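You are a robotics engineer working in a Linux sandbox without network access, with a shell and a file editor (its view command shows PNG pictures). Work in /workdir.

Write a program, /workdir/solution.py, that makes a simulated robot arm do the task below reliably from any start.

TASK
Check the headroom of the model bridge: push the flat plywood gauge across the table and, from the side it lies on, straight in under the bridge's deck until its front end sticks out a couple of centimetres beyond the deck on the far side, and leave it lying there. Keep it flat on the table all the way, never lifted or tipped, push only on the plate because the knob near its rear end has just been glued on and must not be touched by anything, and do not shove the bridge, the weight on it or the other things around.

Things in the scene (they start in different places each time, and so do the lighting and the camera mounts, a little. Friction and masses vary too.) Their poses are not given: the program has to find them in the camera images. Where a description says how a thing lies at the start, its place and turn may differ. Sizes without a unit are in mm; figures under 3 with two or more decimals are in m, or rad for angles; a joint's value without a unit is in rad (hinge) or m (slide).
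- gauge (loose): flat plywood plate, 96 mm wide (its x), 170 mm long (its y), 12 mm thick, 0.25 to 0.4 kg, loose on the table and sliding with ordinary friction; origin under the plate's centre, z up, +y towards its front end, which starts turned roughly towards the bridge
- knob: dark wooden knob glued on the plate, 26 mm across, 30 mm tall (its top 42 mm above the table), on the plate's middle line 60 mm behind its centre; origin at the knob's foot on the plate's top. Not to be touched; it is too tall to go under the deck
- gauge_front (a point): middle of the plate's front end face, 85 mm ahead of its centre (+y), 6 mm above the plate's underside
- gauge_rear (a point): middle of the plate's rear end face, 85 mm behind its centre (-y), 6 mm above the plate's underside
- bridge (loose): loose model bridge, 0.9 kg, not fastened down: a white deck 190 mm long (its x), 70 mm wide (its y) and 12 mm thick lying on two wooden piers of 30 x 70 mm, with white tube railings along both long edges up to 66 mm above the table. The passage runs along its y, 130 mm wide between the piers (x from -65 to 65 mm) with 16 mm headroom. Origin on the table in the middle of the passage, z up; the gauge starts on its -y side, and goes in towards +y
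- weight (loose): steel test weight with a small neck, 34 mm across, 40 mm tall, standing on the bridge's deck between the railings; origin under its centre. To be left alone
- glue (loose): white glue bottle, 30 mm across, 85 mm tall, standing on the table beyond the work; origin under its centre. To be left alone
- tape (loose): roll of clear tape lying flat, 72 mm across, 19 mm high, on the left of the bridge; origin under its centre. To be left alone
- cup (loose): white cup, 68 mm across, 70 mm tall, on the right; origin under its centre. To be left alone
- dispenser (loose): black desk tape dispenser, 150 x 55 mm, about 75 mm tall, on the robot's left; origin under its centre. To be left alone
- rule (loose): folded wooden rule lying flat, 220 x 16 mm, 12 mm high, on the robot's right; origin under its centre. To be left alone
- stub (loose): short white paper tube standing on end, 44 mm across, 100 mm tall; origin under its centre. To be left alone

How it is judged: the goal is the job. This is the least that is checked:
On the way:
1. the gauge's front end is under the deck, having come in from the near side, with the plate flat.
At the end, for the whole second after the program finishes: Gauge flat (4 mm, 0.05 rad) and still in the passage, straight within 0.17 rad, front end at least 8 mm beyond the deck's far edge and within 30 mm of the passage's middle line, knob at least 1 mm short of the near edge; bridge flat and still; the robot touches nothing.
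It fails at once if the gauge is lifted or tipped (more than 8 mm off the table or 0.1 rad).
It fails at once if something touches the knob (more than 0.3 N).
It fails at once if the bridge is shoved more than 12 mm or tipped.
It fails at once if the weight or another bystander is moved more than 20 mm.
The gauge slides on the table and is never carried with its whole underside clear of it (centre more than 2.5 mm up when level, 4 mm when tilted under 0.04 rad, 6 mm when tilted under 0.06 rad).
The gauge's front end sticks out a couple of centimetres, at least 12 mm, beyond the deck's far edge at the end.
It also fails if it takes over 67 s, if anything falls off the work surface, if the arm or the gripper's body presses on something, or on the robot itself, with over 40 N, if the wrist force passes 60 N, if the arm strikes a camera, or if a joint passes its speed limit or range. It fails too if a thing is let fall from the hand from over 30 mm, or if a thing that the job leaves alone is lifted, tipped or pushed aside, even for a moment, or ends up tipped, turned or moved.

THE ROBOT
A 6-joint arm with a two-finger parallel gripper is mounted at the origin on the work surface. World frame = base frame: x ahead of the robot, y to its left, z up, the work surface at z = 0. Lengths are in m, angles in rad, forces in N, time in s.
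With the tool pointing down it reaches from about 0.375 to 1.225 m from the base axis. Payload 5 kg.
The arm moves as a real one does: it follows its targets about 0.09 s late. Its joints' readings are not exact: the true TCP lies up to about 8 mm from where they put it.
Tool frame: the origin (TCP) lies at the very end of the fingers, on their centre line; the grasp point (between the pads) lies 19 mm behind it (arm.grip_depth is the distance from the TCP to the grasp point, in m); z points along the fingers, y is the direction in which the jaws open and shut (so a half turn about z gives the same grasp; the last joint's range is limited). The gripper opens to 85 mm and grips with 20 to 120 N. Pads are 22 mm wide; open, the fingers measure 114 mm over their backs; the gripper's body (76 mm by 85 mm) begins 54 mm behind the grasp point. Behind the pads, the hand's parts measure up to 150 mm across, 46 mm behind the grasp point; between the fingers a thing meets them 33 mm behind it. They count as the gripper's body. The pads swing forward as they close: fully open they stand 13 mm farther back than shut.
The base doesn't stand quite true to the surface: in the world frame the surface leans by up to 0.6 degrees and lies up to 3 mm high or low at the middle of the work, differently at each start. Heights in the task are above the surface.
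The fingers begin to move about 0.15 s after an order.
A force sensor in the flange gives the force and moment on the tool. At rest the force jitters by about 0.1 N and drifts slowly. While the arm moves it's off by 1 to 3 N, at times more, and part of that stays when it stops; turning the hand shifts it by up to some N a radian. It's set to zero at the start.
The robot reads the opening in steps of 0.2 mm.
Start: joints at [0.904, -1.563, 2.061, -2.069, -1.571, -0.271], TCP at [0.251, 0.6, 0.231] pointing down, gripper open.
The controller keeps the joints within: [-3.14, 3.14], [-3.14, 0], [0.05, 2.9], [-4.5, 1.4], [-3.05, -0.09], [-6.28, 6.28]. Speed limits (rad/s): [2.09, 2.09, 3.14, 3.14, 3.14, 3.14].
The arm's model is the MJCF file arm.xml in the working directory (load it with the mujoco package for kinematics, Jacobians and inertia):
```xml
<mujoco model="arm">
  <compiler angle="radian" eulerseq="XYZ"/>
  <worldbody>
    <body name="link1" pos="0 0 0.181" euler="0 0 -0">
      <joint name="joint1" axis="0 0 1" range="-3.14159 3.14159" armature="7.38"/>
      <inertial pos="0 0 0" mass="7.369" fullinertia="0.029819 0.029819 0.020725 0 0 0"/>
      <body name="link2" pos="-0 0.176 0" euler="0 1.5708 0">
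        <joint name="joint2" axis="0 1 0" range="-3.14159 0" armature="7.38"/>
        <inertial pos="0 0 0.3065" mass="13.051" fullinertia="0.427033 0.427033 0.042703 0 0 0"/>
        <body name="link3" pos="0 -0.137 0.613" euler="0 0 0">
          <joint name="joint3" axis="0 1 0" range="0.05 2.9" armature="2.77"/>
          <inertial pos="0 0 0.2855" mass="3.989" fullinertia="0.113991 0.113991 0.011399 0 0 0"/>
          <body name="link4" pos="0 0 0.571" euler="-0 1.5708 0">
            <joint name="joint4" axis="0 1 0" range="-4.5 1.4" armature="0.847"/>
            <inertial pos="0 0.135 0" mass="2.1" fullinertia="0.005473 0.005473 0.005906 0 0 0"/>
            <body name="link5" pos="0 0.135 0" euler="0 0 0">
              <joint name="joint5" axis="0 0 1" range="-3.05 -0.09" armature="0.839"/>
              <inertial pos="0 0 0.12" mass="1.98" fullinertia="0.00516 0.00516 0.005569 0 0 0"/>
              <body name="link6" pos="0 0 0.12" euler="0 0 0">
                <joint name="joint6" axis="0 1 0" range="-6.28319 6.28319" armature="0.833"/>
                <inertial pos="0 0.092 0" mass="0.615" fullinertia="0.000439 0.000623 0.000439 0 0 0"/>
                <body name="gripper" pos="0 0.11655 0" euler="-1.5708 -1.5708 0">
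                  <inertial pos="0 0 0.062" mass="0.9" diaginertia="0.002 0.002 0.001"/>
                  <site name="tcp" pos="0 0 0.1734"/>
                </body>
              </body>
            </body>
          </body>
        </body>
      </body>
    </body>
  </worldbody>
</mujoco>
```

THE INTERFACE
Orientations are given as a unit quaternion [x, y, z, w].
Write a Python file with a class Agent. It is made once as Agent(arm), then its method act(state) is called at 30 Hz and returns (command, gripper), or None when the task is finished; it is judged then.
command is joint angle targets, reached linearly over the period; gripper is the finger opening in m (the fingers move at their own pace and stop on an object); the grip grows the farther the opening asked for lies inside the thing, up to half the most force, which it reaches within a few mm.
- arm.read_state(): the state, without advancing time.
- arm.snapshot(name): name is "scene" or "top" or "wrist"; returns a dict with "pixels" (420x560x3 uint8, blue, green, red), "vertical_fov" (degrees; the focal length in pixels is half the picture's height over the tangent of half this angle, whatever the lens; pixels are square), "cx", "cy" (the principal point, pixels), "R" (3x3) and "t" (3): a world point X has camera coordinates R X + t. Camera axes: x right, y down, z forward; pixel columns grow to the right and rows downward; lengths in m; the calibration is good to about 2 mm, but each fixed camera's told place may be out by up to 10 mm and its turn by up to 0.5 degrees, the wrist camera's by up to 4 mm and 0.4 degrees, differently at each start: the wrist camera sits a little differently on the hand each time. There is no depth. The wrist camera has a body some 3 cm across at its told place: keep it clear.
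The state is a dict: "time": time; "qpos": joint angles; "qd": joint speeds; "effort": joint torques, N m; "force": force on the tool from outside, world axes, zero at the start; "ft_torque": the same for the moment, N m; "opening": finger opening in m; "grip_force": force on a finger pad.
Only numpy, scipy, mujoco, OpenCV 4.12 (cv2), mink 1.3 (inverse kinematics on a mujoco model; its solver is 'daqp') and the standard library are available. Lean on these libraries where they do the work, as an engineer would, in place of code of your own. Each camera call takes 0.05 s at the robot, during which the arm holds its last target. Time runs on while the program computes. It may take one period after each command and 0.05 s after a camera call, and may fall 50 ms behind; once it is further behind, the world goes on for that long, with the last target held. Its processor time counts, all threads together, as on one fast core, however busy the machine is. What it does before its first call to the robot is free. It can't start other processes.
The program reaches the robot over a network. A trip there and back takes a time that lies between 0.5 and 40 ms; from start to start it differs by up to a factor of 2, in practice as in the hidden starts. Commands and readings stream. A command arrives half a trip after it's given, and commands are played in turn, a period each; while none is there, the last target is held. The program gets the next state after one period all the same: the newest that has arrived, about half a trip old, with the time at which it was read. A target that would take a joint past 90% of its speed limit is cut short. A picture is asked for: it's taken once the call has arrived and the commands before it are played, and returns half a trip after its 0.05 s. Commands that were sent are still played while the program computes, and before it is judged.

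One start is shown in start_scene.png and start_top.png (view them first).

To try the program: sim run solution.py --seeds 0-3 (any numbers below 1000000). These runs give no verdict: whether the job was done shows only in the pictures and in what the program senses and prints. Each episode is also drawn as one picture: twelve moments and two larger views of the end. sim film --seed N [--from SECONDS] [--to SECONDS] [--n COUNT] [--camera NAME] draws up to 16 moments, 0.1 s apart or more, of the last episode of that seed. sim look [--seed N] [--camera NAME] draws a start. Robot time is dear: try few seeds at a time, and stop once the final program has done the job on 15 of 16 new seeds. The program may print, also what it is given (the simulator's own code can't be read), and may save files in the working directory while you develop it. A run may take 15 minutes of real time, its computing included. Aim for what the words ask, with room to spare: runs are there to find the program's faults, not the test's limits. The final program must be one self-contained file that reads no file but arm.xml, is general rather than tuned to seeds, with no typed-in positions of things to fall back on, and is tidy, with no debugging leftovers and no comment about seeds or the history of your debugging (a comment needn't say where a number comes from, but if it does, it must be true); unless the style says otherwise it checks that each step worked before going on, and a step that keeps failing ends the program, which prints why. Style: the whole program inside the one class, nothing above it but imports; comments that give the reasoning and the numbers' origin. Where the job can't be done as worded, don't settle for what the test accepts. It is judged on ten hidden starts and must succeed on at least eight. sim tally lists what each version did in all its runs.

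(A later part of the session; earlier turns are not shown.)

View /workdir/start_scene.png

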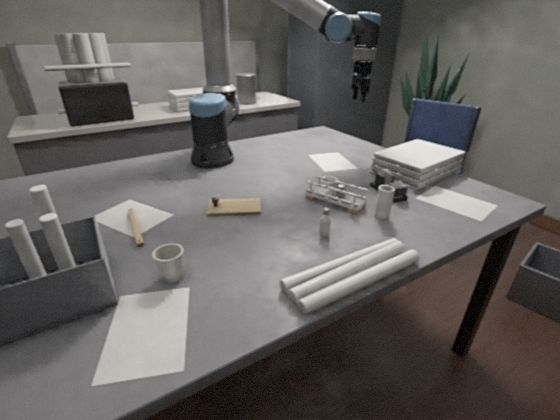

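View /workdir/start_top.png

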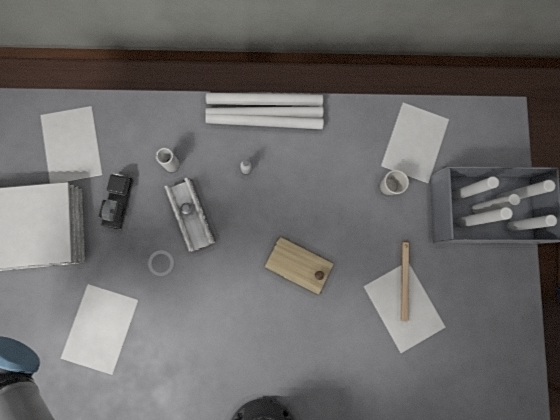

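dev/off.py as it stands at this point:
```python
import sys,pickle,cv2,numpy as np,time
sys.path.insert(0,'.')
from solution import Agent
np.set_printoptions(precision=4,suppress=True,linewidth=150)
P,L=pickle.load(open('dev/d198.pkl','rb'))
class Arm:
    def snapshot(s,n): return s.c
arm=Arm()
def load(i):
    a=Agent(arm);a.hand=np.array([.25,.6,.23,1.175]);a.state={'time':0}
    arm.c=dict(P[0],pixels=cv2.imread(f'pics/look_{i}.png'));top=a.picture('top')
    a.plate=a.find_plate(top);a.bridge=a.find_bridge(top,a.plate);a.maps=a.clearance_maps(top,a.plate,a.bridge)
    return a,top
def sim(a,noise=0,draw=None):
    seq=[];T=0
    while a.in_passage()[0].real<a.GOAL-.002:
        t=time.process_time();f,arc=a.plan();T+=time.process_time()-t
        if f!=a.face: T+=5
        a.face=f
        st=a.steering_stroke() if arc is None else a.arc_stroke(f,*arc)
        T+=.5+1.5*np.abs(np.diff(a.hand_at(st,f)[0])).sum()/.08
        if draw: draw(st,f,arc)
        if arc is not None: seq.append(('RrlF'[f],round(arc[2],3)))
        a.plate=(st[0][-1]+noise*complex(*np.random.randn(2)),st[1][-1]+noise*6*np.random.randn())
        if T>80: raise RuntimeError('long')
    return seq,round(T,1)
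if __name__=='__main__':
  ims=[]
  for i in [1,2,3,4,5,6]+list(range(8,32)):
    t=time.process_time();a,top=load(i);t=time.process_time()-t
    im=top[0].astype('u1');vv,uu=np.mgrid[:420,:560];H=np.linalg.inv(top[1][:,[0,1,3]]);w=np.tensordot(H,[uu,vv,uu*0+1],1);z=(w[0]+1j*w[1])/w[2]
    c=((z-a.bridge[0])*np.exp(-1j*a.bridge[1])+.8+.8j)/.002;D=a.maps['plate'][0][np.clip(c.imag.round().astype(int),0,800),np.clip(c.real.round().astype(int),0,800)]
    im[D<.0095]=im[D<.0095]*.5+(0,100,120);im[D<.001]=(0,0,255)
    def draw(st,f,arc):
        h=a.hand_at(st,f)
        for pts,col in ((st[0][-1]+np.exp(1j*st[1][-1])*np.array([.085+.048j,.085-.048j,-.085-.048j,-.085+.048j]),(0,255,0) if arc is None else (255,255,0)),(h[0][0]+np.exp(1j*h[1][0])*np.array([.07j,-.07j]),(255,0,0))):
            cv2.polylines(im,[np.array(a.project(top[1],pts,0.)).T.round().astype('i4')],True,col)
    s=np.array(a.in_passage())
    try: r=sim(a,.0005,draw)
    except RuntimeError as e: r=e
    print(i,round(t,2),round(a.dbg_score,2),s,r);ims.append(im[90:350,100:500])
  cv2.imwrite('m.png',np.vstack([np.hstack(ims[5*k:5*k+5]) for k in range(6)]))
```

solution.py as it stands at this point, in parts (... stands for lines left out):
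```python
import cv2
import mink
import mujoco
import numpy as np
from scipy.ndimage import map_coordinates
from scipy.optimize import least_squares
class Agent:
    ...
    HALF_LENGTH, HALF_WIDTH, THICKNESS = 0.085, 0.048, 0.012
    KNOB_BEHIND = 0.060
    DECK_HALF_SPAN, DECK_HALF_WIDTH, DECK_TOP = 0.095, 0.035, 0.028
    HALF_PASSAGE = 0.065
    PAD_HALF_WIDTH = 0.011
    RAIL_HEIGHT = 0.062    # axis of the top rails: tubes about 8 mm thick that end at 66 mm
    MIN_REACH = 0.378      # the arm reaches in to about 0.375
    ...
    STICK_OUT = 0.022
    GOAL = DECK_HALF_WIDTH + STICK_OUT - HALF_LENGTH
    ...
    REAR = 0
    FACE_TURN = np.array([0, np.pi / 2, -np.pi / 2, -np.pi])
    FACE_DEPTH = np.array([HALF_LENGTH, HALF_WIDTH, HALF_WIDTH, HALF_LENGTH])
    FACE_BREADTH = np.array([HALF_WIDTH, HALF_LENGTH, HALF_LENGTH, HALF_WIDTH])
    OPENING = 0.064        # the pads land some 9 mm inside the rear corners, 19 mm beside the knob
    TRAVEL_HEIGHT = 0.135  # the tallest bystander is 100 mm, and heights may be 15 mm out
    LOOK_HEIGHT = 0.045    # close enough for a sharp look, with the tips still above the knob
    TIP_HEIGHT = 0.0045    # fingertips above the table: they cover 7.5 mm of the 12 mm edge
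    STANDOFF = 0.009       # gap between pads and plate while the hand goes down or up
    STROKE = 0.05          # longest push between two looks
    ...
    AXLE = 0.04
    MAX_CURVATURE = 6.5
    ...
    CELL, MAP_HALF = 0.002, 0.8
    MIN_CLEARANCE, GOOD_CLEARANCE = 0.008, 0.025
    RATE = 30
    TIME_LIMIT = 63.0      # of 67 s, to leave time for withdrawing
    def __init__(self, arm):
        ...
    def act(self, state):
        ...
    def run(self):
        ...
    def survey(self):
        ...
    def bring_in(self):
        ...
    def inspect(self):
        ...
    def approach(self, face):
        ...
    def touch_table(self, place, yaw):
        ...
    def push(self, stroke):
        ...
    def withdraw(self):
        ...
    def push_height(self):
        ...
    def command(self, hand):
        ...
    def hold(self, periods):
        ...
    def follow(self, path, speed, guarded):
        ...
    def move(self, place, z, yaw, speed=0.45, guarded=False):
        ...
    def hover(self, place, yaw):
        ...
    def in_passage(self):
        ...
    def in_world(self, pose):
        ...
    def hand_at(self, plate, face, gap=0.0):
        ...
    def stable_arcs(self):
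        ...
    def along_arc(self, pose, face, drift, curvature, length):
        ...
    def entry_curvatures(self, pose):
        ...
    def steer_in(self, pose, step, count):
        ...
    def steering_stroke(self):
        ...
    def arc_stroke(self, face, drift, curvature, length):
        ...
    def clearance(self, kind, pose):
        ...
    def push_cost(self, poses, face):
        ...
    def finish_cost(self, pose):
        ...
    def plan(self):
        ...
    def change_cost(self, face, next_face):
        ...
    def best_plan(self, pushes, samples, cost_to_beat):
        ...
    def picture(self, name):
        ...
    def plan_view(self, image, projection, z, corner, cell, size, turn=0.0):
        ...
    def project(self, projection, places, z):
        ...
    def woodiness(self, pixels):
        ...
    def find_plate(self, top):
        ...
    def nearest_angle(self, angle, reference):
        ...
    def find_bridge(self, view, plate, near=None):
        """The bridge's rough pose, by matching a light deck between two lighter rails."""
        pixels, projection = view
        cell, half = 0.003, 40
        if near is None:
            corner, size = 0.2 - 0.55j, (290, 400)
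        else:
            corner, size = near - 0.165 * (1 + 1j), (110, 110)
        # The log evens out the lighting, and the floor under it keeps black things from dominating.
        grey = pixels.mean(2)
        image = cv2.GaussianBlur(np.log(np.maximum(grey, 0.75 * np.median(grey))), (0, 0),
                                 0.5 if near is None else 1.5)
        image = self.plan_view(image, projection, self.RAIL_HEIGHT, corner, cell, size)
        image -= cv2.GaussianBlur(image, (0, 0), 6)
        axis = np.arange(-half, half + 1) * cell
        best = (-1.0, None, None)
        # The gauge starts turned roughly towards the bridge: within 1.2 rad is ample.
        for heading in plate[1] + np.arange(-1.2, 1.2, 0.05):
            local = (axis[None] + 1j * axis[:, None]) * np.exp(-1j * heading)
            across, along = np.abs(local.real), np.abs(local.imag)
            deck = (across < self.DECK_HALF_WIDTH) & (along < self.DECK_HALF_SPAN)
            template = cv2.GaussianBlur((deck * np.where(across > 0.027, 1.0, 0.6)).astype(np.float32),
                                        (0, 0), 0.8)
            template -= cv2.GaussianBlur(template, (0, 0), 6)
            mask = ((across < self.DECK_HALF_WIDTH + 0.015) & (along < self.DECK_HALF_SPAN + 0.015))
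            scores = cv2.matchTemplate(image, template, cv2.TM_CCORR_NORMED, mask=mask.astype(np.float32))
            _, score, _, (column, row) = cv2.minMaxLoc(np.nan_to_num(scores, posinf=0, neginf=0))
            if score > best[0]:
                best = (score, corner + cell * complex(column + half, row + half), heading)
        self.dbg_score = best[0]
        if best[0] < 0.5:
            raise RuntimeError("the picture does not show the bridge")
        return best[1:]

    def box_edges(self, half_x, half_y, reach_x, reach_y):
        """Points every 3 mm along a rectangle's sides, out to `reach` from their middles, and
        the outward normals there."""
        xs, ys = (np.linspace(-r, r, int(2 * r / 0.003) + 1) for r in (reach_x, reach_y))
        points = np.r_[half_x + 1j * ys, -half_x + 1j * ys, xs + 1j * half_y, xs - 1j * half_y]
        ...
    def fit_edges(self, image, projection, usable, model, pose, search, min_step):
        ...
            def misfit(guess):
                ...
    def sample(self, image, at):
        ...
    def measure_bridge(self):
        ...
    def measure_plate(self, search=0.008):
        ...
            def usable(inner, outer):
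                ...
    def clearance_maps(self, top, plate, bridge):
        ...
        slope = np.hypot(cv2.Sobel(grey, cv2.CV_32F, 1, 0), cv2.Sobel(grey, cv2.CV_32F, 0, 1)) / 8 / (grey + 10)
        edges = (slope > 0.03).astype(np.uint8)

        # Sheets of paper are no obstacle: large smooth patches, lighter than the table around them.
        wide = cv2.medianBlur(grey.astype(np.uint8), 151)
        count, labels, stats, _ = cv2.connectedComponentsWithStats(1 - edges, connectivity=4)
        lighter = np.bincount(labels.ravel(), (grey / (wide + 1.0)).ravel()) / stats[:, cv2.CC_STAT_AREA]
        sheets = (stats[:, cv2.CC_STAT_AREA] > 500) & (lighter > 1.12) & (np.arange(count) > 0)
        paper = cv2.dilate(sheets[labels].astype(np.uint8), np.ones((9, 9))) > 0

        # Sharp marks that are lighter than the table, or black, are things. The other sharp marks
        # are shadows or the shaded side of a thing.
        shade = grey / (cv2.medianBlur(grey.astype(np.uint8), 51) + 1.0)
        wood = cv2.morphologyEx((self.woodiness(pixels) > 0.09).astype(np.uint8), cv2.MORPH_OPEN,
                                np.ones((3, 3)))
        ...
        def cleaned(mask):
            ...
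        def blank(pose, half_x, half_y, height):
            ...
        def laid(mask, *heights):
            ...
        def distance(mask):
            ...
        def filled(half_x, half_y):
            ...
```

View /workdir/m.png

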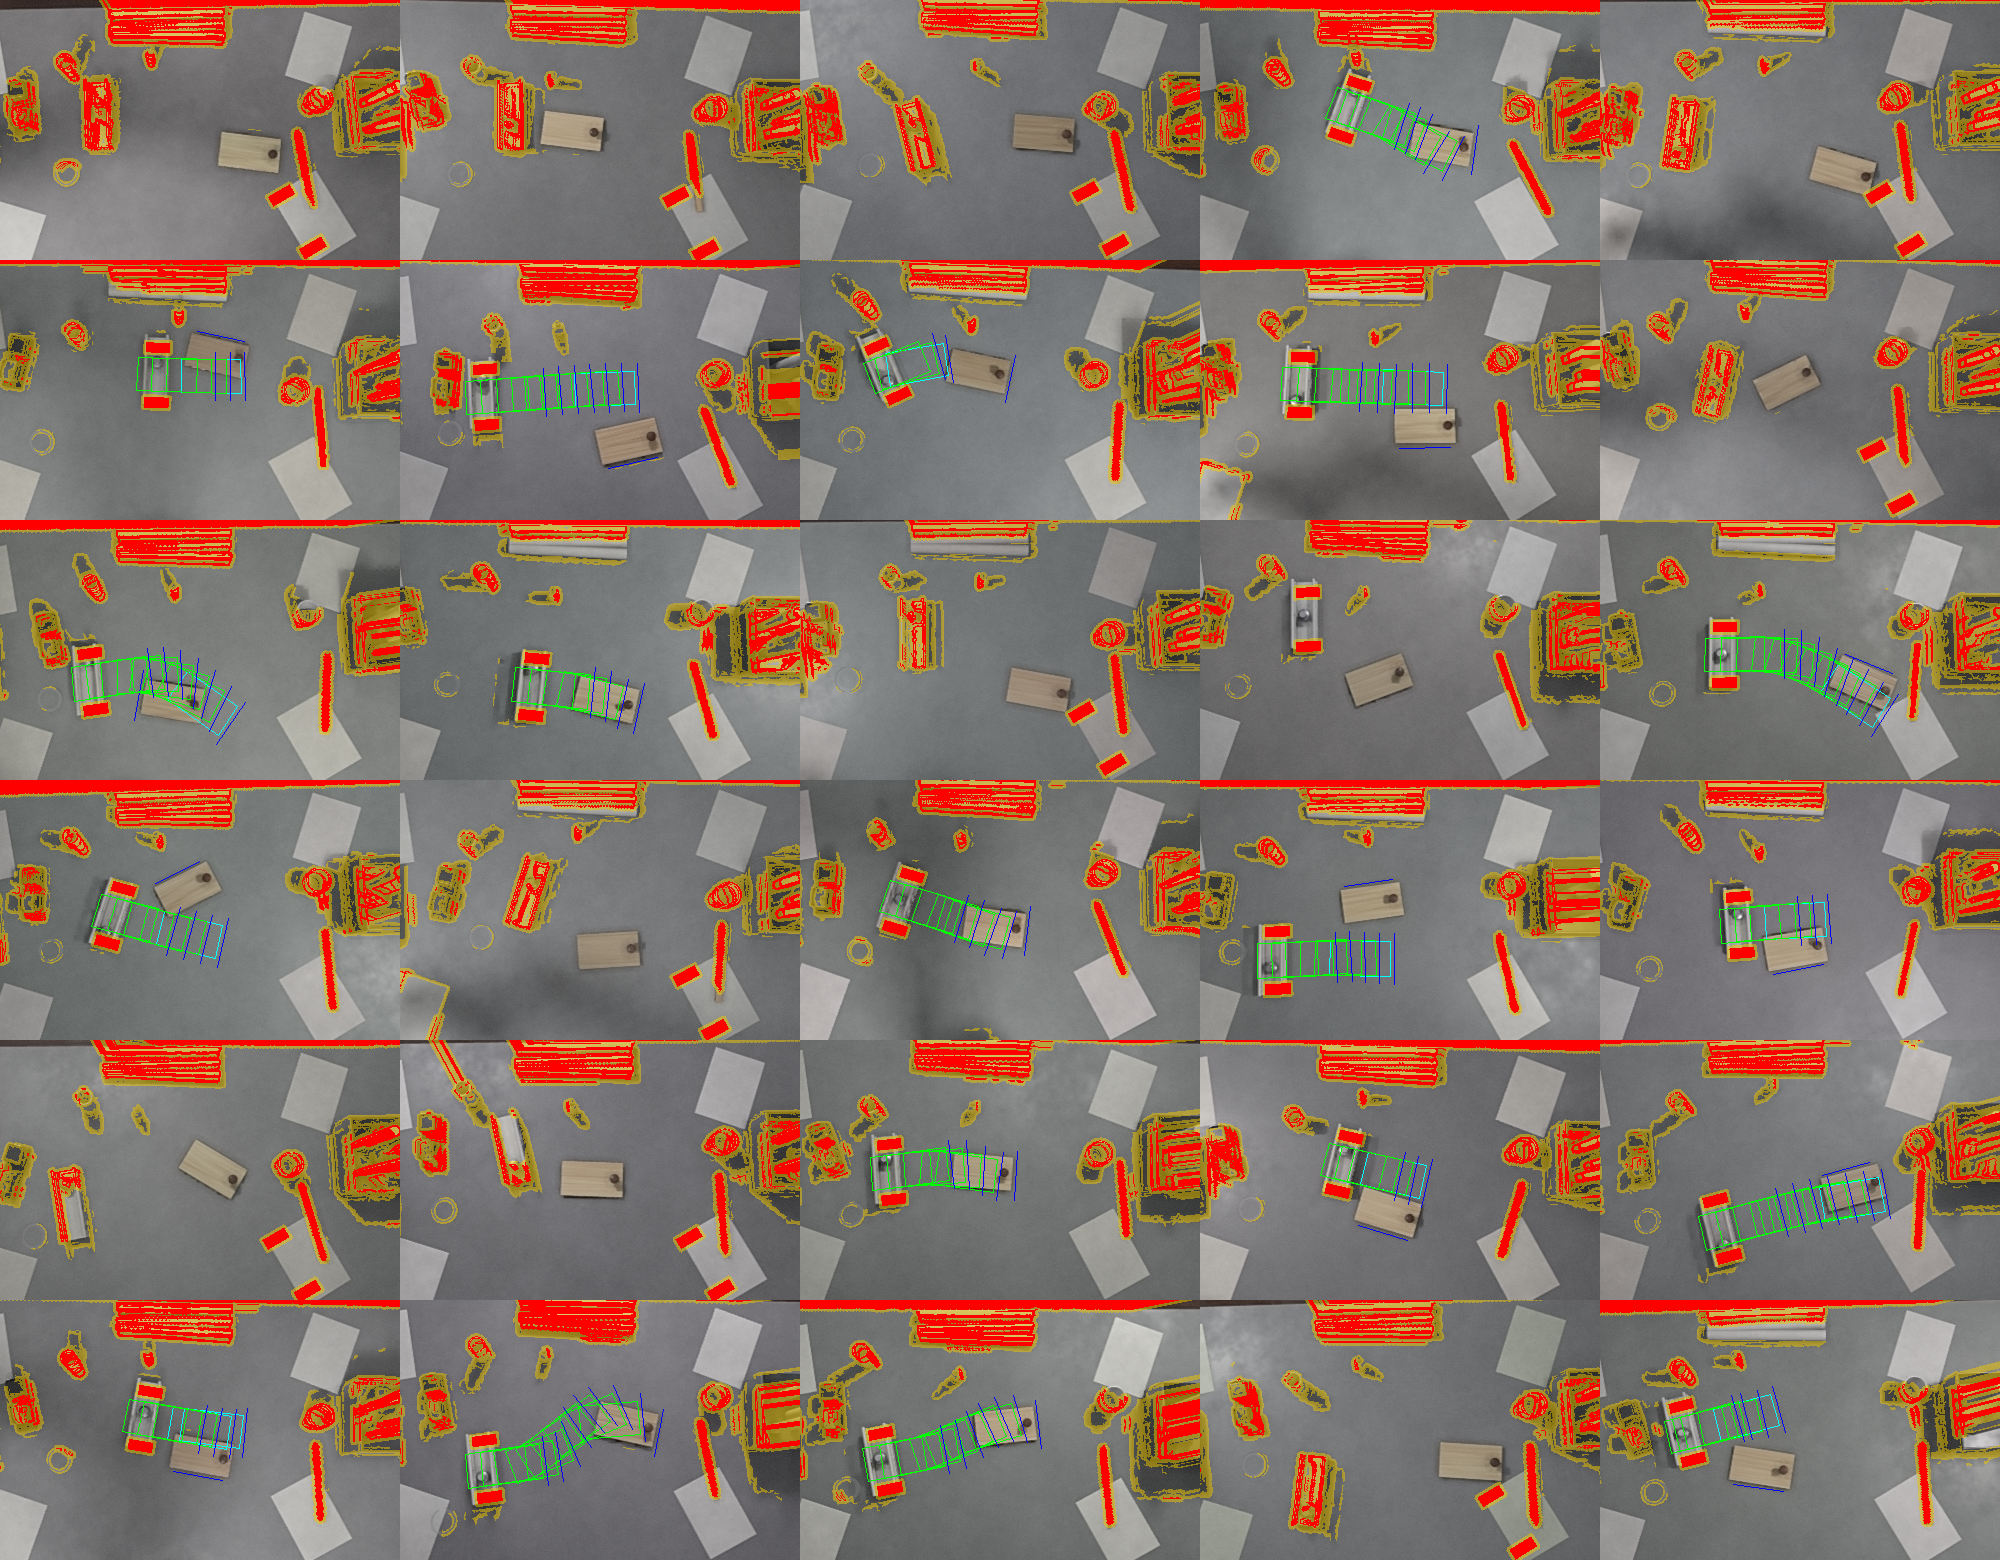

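```bash
cd /workdir; python - <<'E'
s=open('solution.py').read()
a=s.index("        axis = np.arange(-half, half + 1) * cell");b=s.index("        self.dbg_score")
s=s[:a]+'''        axis = np.arange(-half, half + 1) * cell
        rows, columns = np.mgrid[half:size[1] - half, half:size[0] - half]
        places = corner + cell * (columns + 1j * rows)
        # The gauge starts turned roughly towards the bridge: within 1.2 rad is ample.
        seen_from_plate = (places - plate[0]) * np.exp(-1j * plate[1])
        ahead = (np.abs(np.angle(seen_from_plate)) < 1.2) & (np.abs(seen_from_plate) > 0.11)
        best = (-1.0, None, None)
        for heading in plate[1] + np.arange(-1.2, 1.2, 0.06):
            local = (axis[None] + 1j * axis[:, None]) * np.exp(-1j * heading)
            across, along = np.abs(local.real), np.abs(local.imag)
            deck = (across < self.DECK_HALF_WIDTH) & (along < self.DECK_HALF_SPAN)
            template = cv2.GaussianBlur((deck * np.where(across > 0.027, 1.0, 0.6)).astype(np.float32),
                                        (0, 0), 0.8)
            template -= cv2.GaussianBlur(template, (0, 0), 4)
            window = (across < self.DECK_HALF_WIDTH + 0.012) & (along < self.DECK_HALF_SPAN + 0.012)
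            # Each rail must match by itself, or the edge of a sheet of paper would pass.
            halves = [cv2.matchTemplate(image, template, cv2.TM_CCORR_NORMED,
                                        mask=(window & (side * local.real > 0)).astype(np.float32))
                      for side in (-1, 1)]
            scores = np.nan_to_num(np.minimum(*halves), posinf=0, neginf=0) * ahead
            self.dbg_all = np.maximum(scores, self.dbg_all if best[1] is not None else 0)
            if scores.max() > best[0]:
                best = (scores.max(), places.flat[scores.argmax()], heading)
        self.dbg_second = (self.dbg_all * (np.abs(places - best[1]) > 0.07)).max()
'''+s[b:]
s=s.replace("image -= cv2.GaussianBlur(image, (0, 0), 6)","image -= cv2.GaussianBlur(image, (0, 0), 4)").replace("if best[0] < 0.5:","if best[0] < 0.4:")
s=s.replace("""        sheets = (stats[:, cv2.CC_STAT_AREA] > 500) & (lighter > 1.12) & (np.arange(count) > 0)
""","""        roomy = np.isin(np.arange(count), labels[cv2.distanceTransform(1 - edges, cv2.DIST_L2, 3) > 11])
        sheets = roomy & (lighter > 1.12)
""")
open('solution.py','w').write(s)
E
sed -i 's/round(a.dbg_score,2),/round(a.dbg_score,2),round(a.dbg_second,2),/' dev/off.py
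OMP_NUM_THREADS=1 python dev/off.py
cat > dev/t.py <<'E'
from off import *
a,top=load(15);print(a.plate,a.bridge,a.clearance('plate',a.in_passage()))
for X in (-.3,-.2,-.15,-.1,-.03):
  p=(np.array([X+0j]),np.array([0.]));print(X,a.finish_cost(p),a.clearance('plate',p),a.clearance('hand',a.hand_at(p,0)))
for f in range(4):
  h=a.hand_at(a.in_passage(),f,.009);print(f,a.clearance('hand',h),a.clearance('tips',h),abs(a.in_world(h)[0]))
E
PYTHONPATH=dev python dev/t.py
```

View /workdir/m.png

```text
1 0.92 0.65 0.4 [-0.4156+0.1159j -0.18  +0.j    ] ([], np.float64(18.1))
2 1.05 0.53 0.39 [-0.1708+0.0367j -0.12  +0.j    ] ([('R', np.float64(0.071))], np.float64(9.5))
3 0.93 0.55 0.38 [-0.3424+0.0913j -0.36  +0.j    ] ([('r', np.float64(0.041)), ('R', np.float64(0.216))], np.float64(20.6))
4 0.89 0.69 0.48 [-0.276+0.0057j  0.18 +0.j    ] ([], np.float64(13.1))
5 1.08 0.59 0.38 [-0.4529+0.0541j -0.18  +0.j    ] ([], np.float64(18.0))
6 0.86 0.65 0.44 [-0.1671-0.0627j -0.18  +0.j    ] ([('r', np.float64(0.066))], np.float64(15.7))
8 0.91 0.61 0.45 [-0.387+0.1662j  0.12 +0.j    ] ([('l', np.float64(0.151)), ('R', np.float64(0.142))], np.float64(23.3))
9 1.02 0.69 0.52 [-0.2349+0.1122j -0.66  +0.j    ] found no way to push the gauge in without touching other things
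10 0.86 0.62 0.5 [-0.3527+0.1062j  0.06  +0.j    ] ([], np.float64(17.0))
11 0.93 0.61 0.44 [-0.1918-0.0405j  0.66  +0.j    ] ([('F', np.float64(0.06)), ('R', np.float64(0.15))], np.float64(18.3))
12 0.89 0.61 0.42 [-0.2165+0.0834j -0.3   +0.j    ] ([('R', np.float64(0.084))], np.float64(11.4))
13 0.81 0.68 0.56 [-0.2007+0.0239j -0.18  +0.j    ] ([], np.float64(10.5))
14 0.86 0.49 0.43 [-0.3366+0.1976j -0.24  +0.j    ] ([('l', np.float64(0.175))], np.float64(22.7))
15 0.9 0.73 0.43 [-0.1978+0.1832j  0.3   +0.j    ] found no way to push the gauge in without touching other things
16 0.84 0.74 0.47 [-0.3826+0.0936j -0.42  +0.j    ] ([('r', np.float64(0.05))], np.float64(23.4))
17 0.81 0.72 0.52 [-0.1735-0.1296j  0.78  +0.j    ] ([('r', np.float64(0.137))], np.float64(18.8))
18 0.82 0.61 0.43 [-0.2565+0.0787j  0.36  +0.j    ] ([('l', np.float64(0.078))], np.float64(18.2))
19 0.78 0.58 0.38 [-0.2674+0.0002j  0.12  +0.j    ] ([], np.float64(12.2))
20 0.9 0.64 0.44 [-0.2674-0.1545j  0.12  +0.j    ] ([('r', np.float64(0.154))], np.float64(20.2))
21 0.93 0.68 0.47 [-0.1491+0.0736j  0.12  +0.j    ] ([('l', np.float64(0.074))], np.float64(15.7))
22 0.85 0.56 0.39 [-0.4011-0.0266j -0.72  +0.j    ] ([('r', np.float64(0.069))], np.float64(22.2))
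23 0.79 0.51 0.47 [-0.1962+0.1371j -0.3   +0.j    ] ([('l', np.float64(0.09)), ('R', np.float64(0.143))], np.float64(19.0))
24 0.82 0.71 0.46 [-0.2574+0.0287j -0.18  +0.j    ] ([], np.float64(12.1))
25 0.81 0.67 0.45 [-0.1523+0.1074j -0.06  +0.j    ] ([('l', np.float64(0.109))], np.float64(16.4))
26 0.88 0.77 0.57 [-0.3808-0.0123j -0.    +0.j    ] ([('r', np.float64(0.036))], np.float64(22.2))
27 0.82 0.78 0.46 [-0.1734+0.0771j -0.    +0.j    ] ([('l', np.float64(0.081))], np.float64(17.4))
28 0.93 0.69 0.45 [-0.4019-0.0692j -0.36  +0.j    ] ([], np.float64(18.3))
29 0.87 0.71 0.48 [-0.3475-0.022j -0.12  +0.j   ] ([], np.float64(14.9))
30 0.81 0.54 0.41 [-0.4327-0.1089j -0.    +0.j    ] ([], np.float64(18.7))
31 0.86 0.7 0.46 [-0.1773+0.1552j -0.42  +0.j    ] ([('l', np.float64(0.149))], np.float64(17.7))
Traceback (most recent call last):
  File "/workdir/dev/t.py", line 1, in <module>
    from off import *
  File "/workdir/dev/off.py", line 1, in <module>
    import sys,pickle,cv2,numpy as np,time
ModuleNotFoundError: No module named 'cv2'
```

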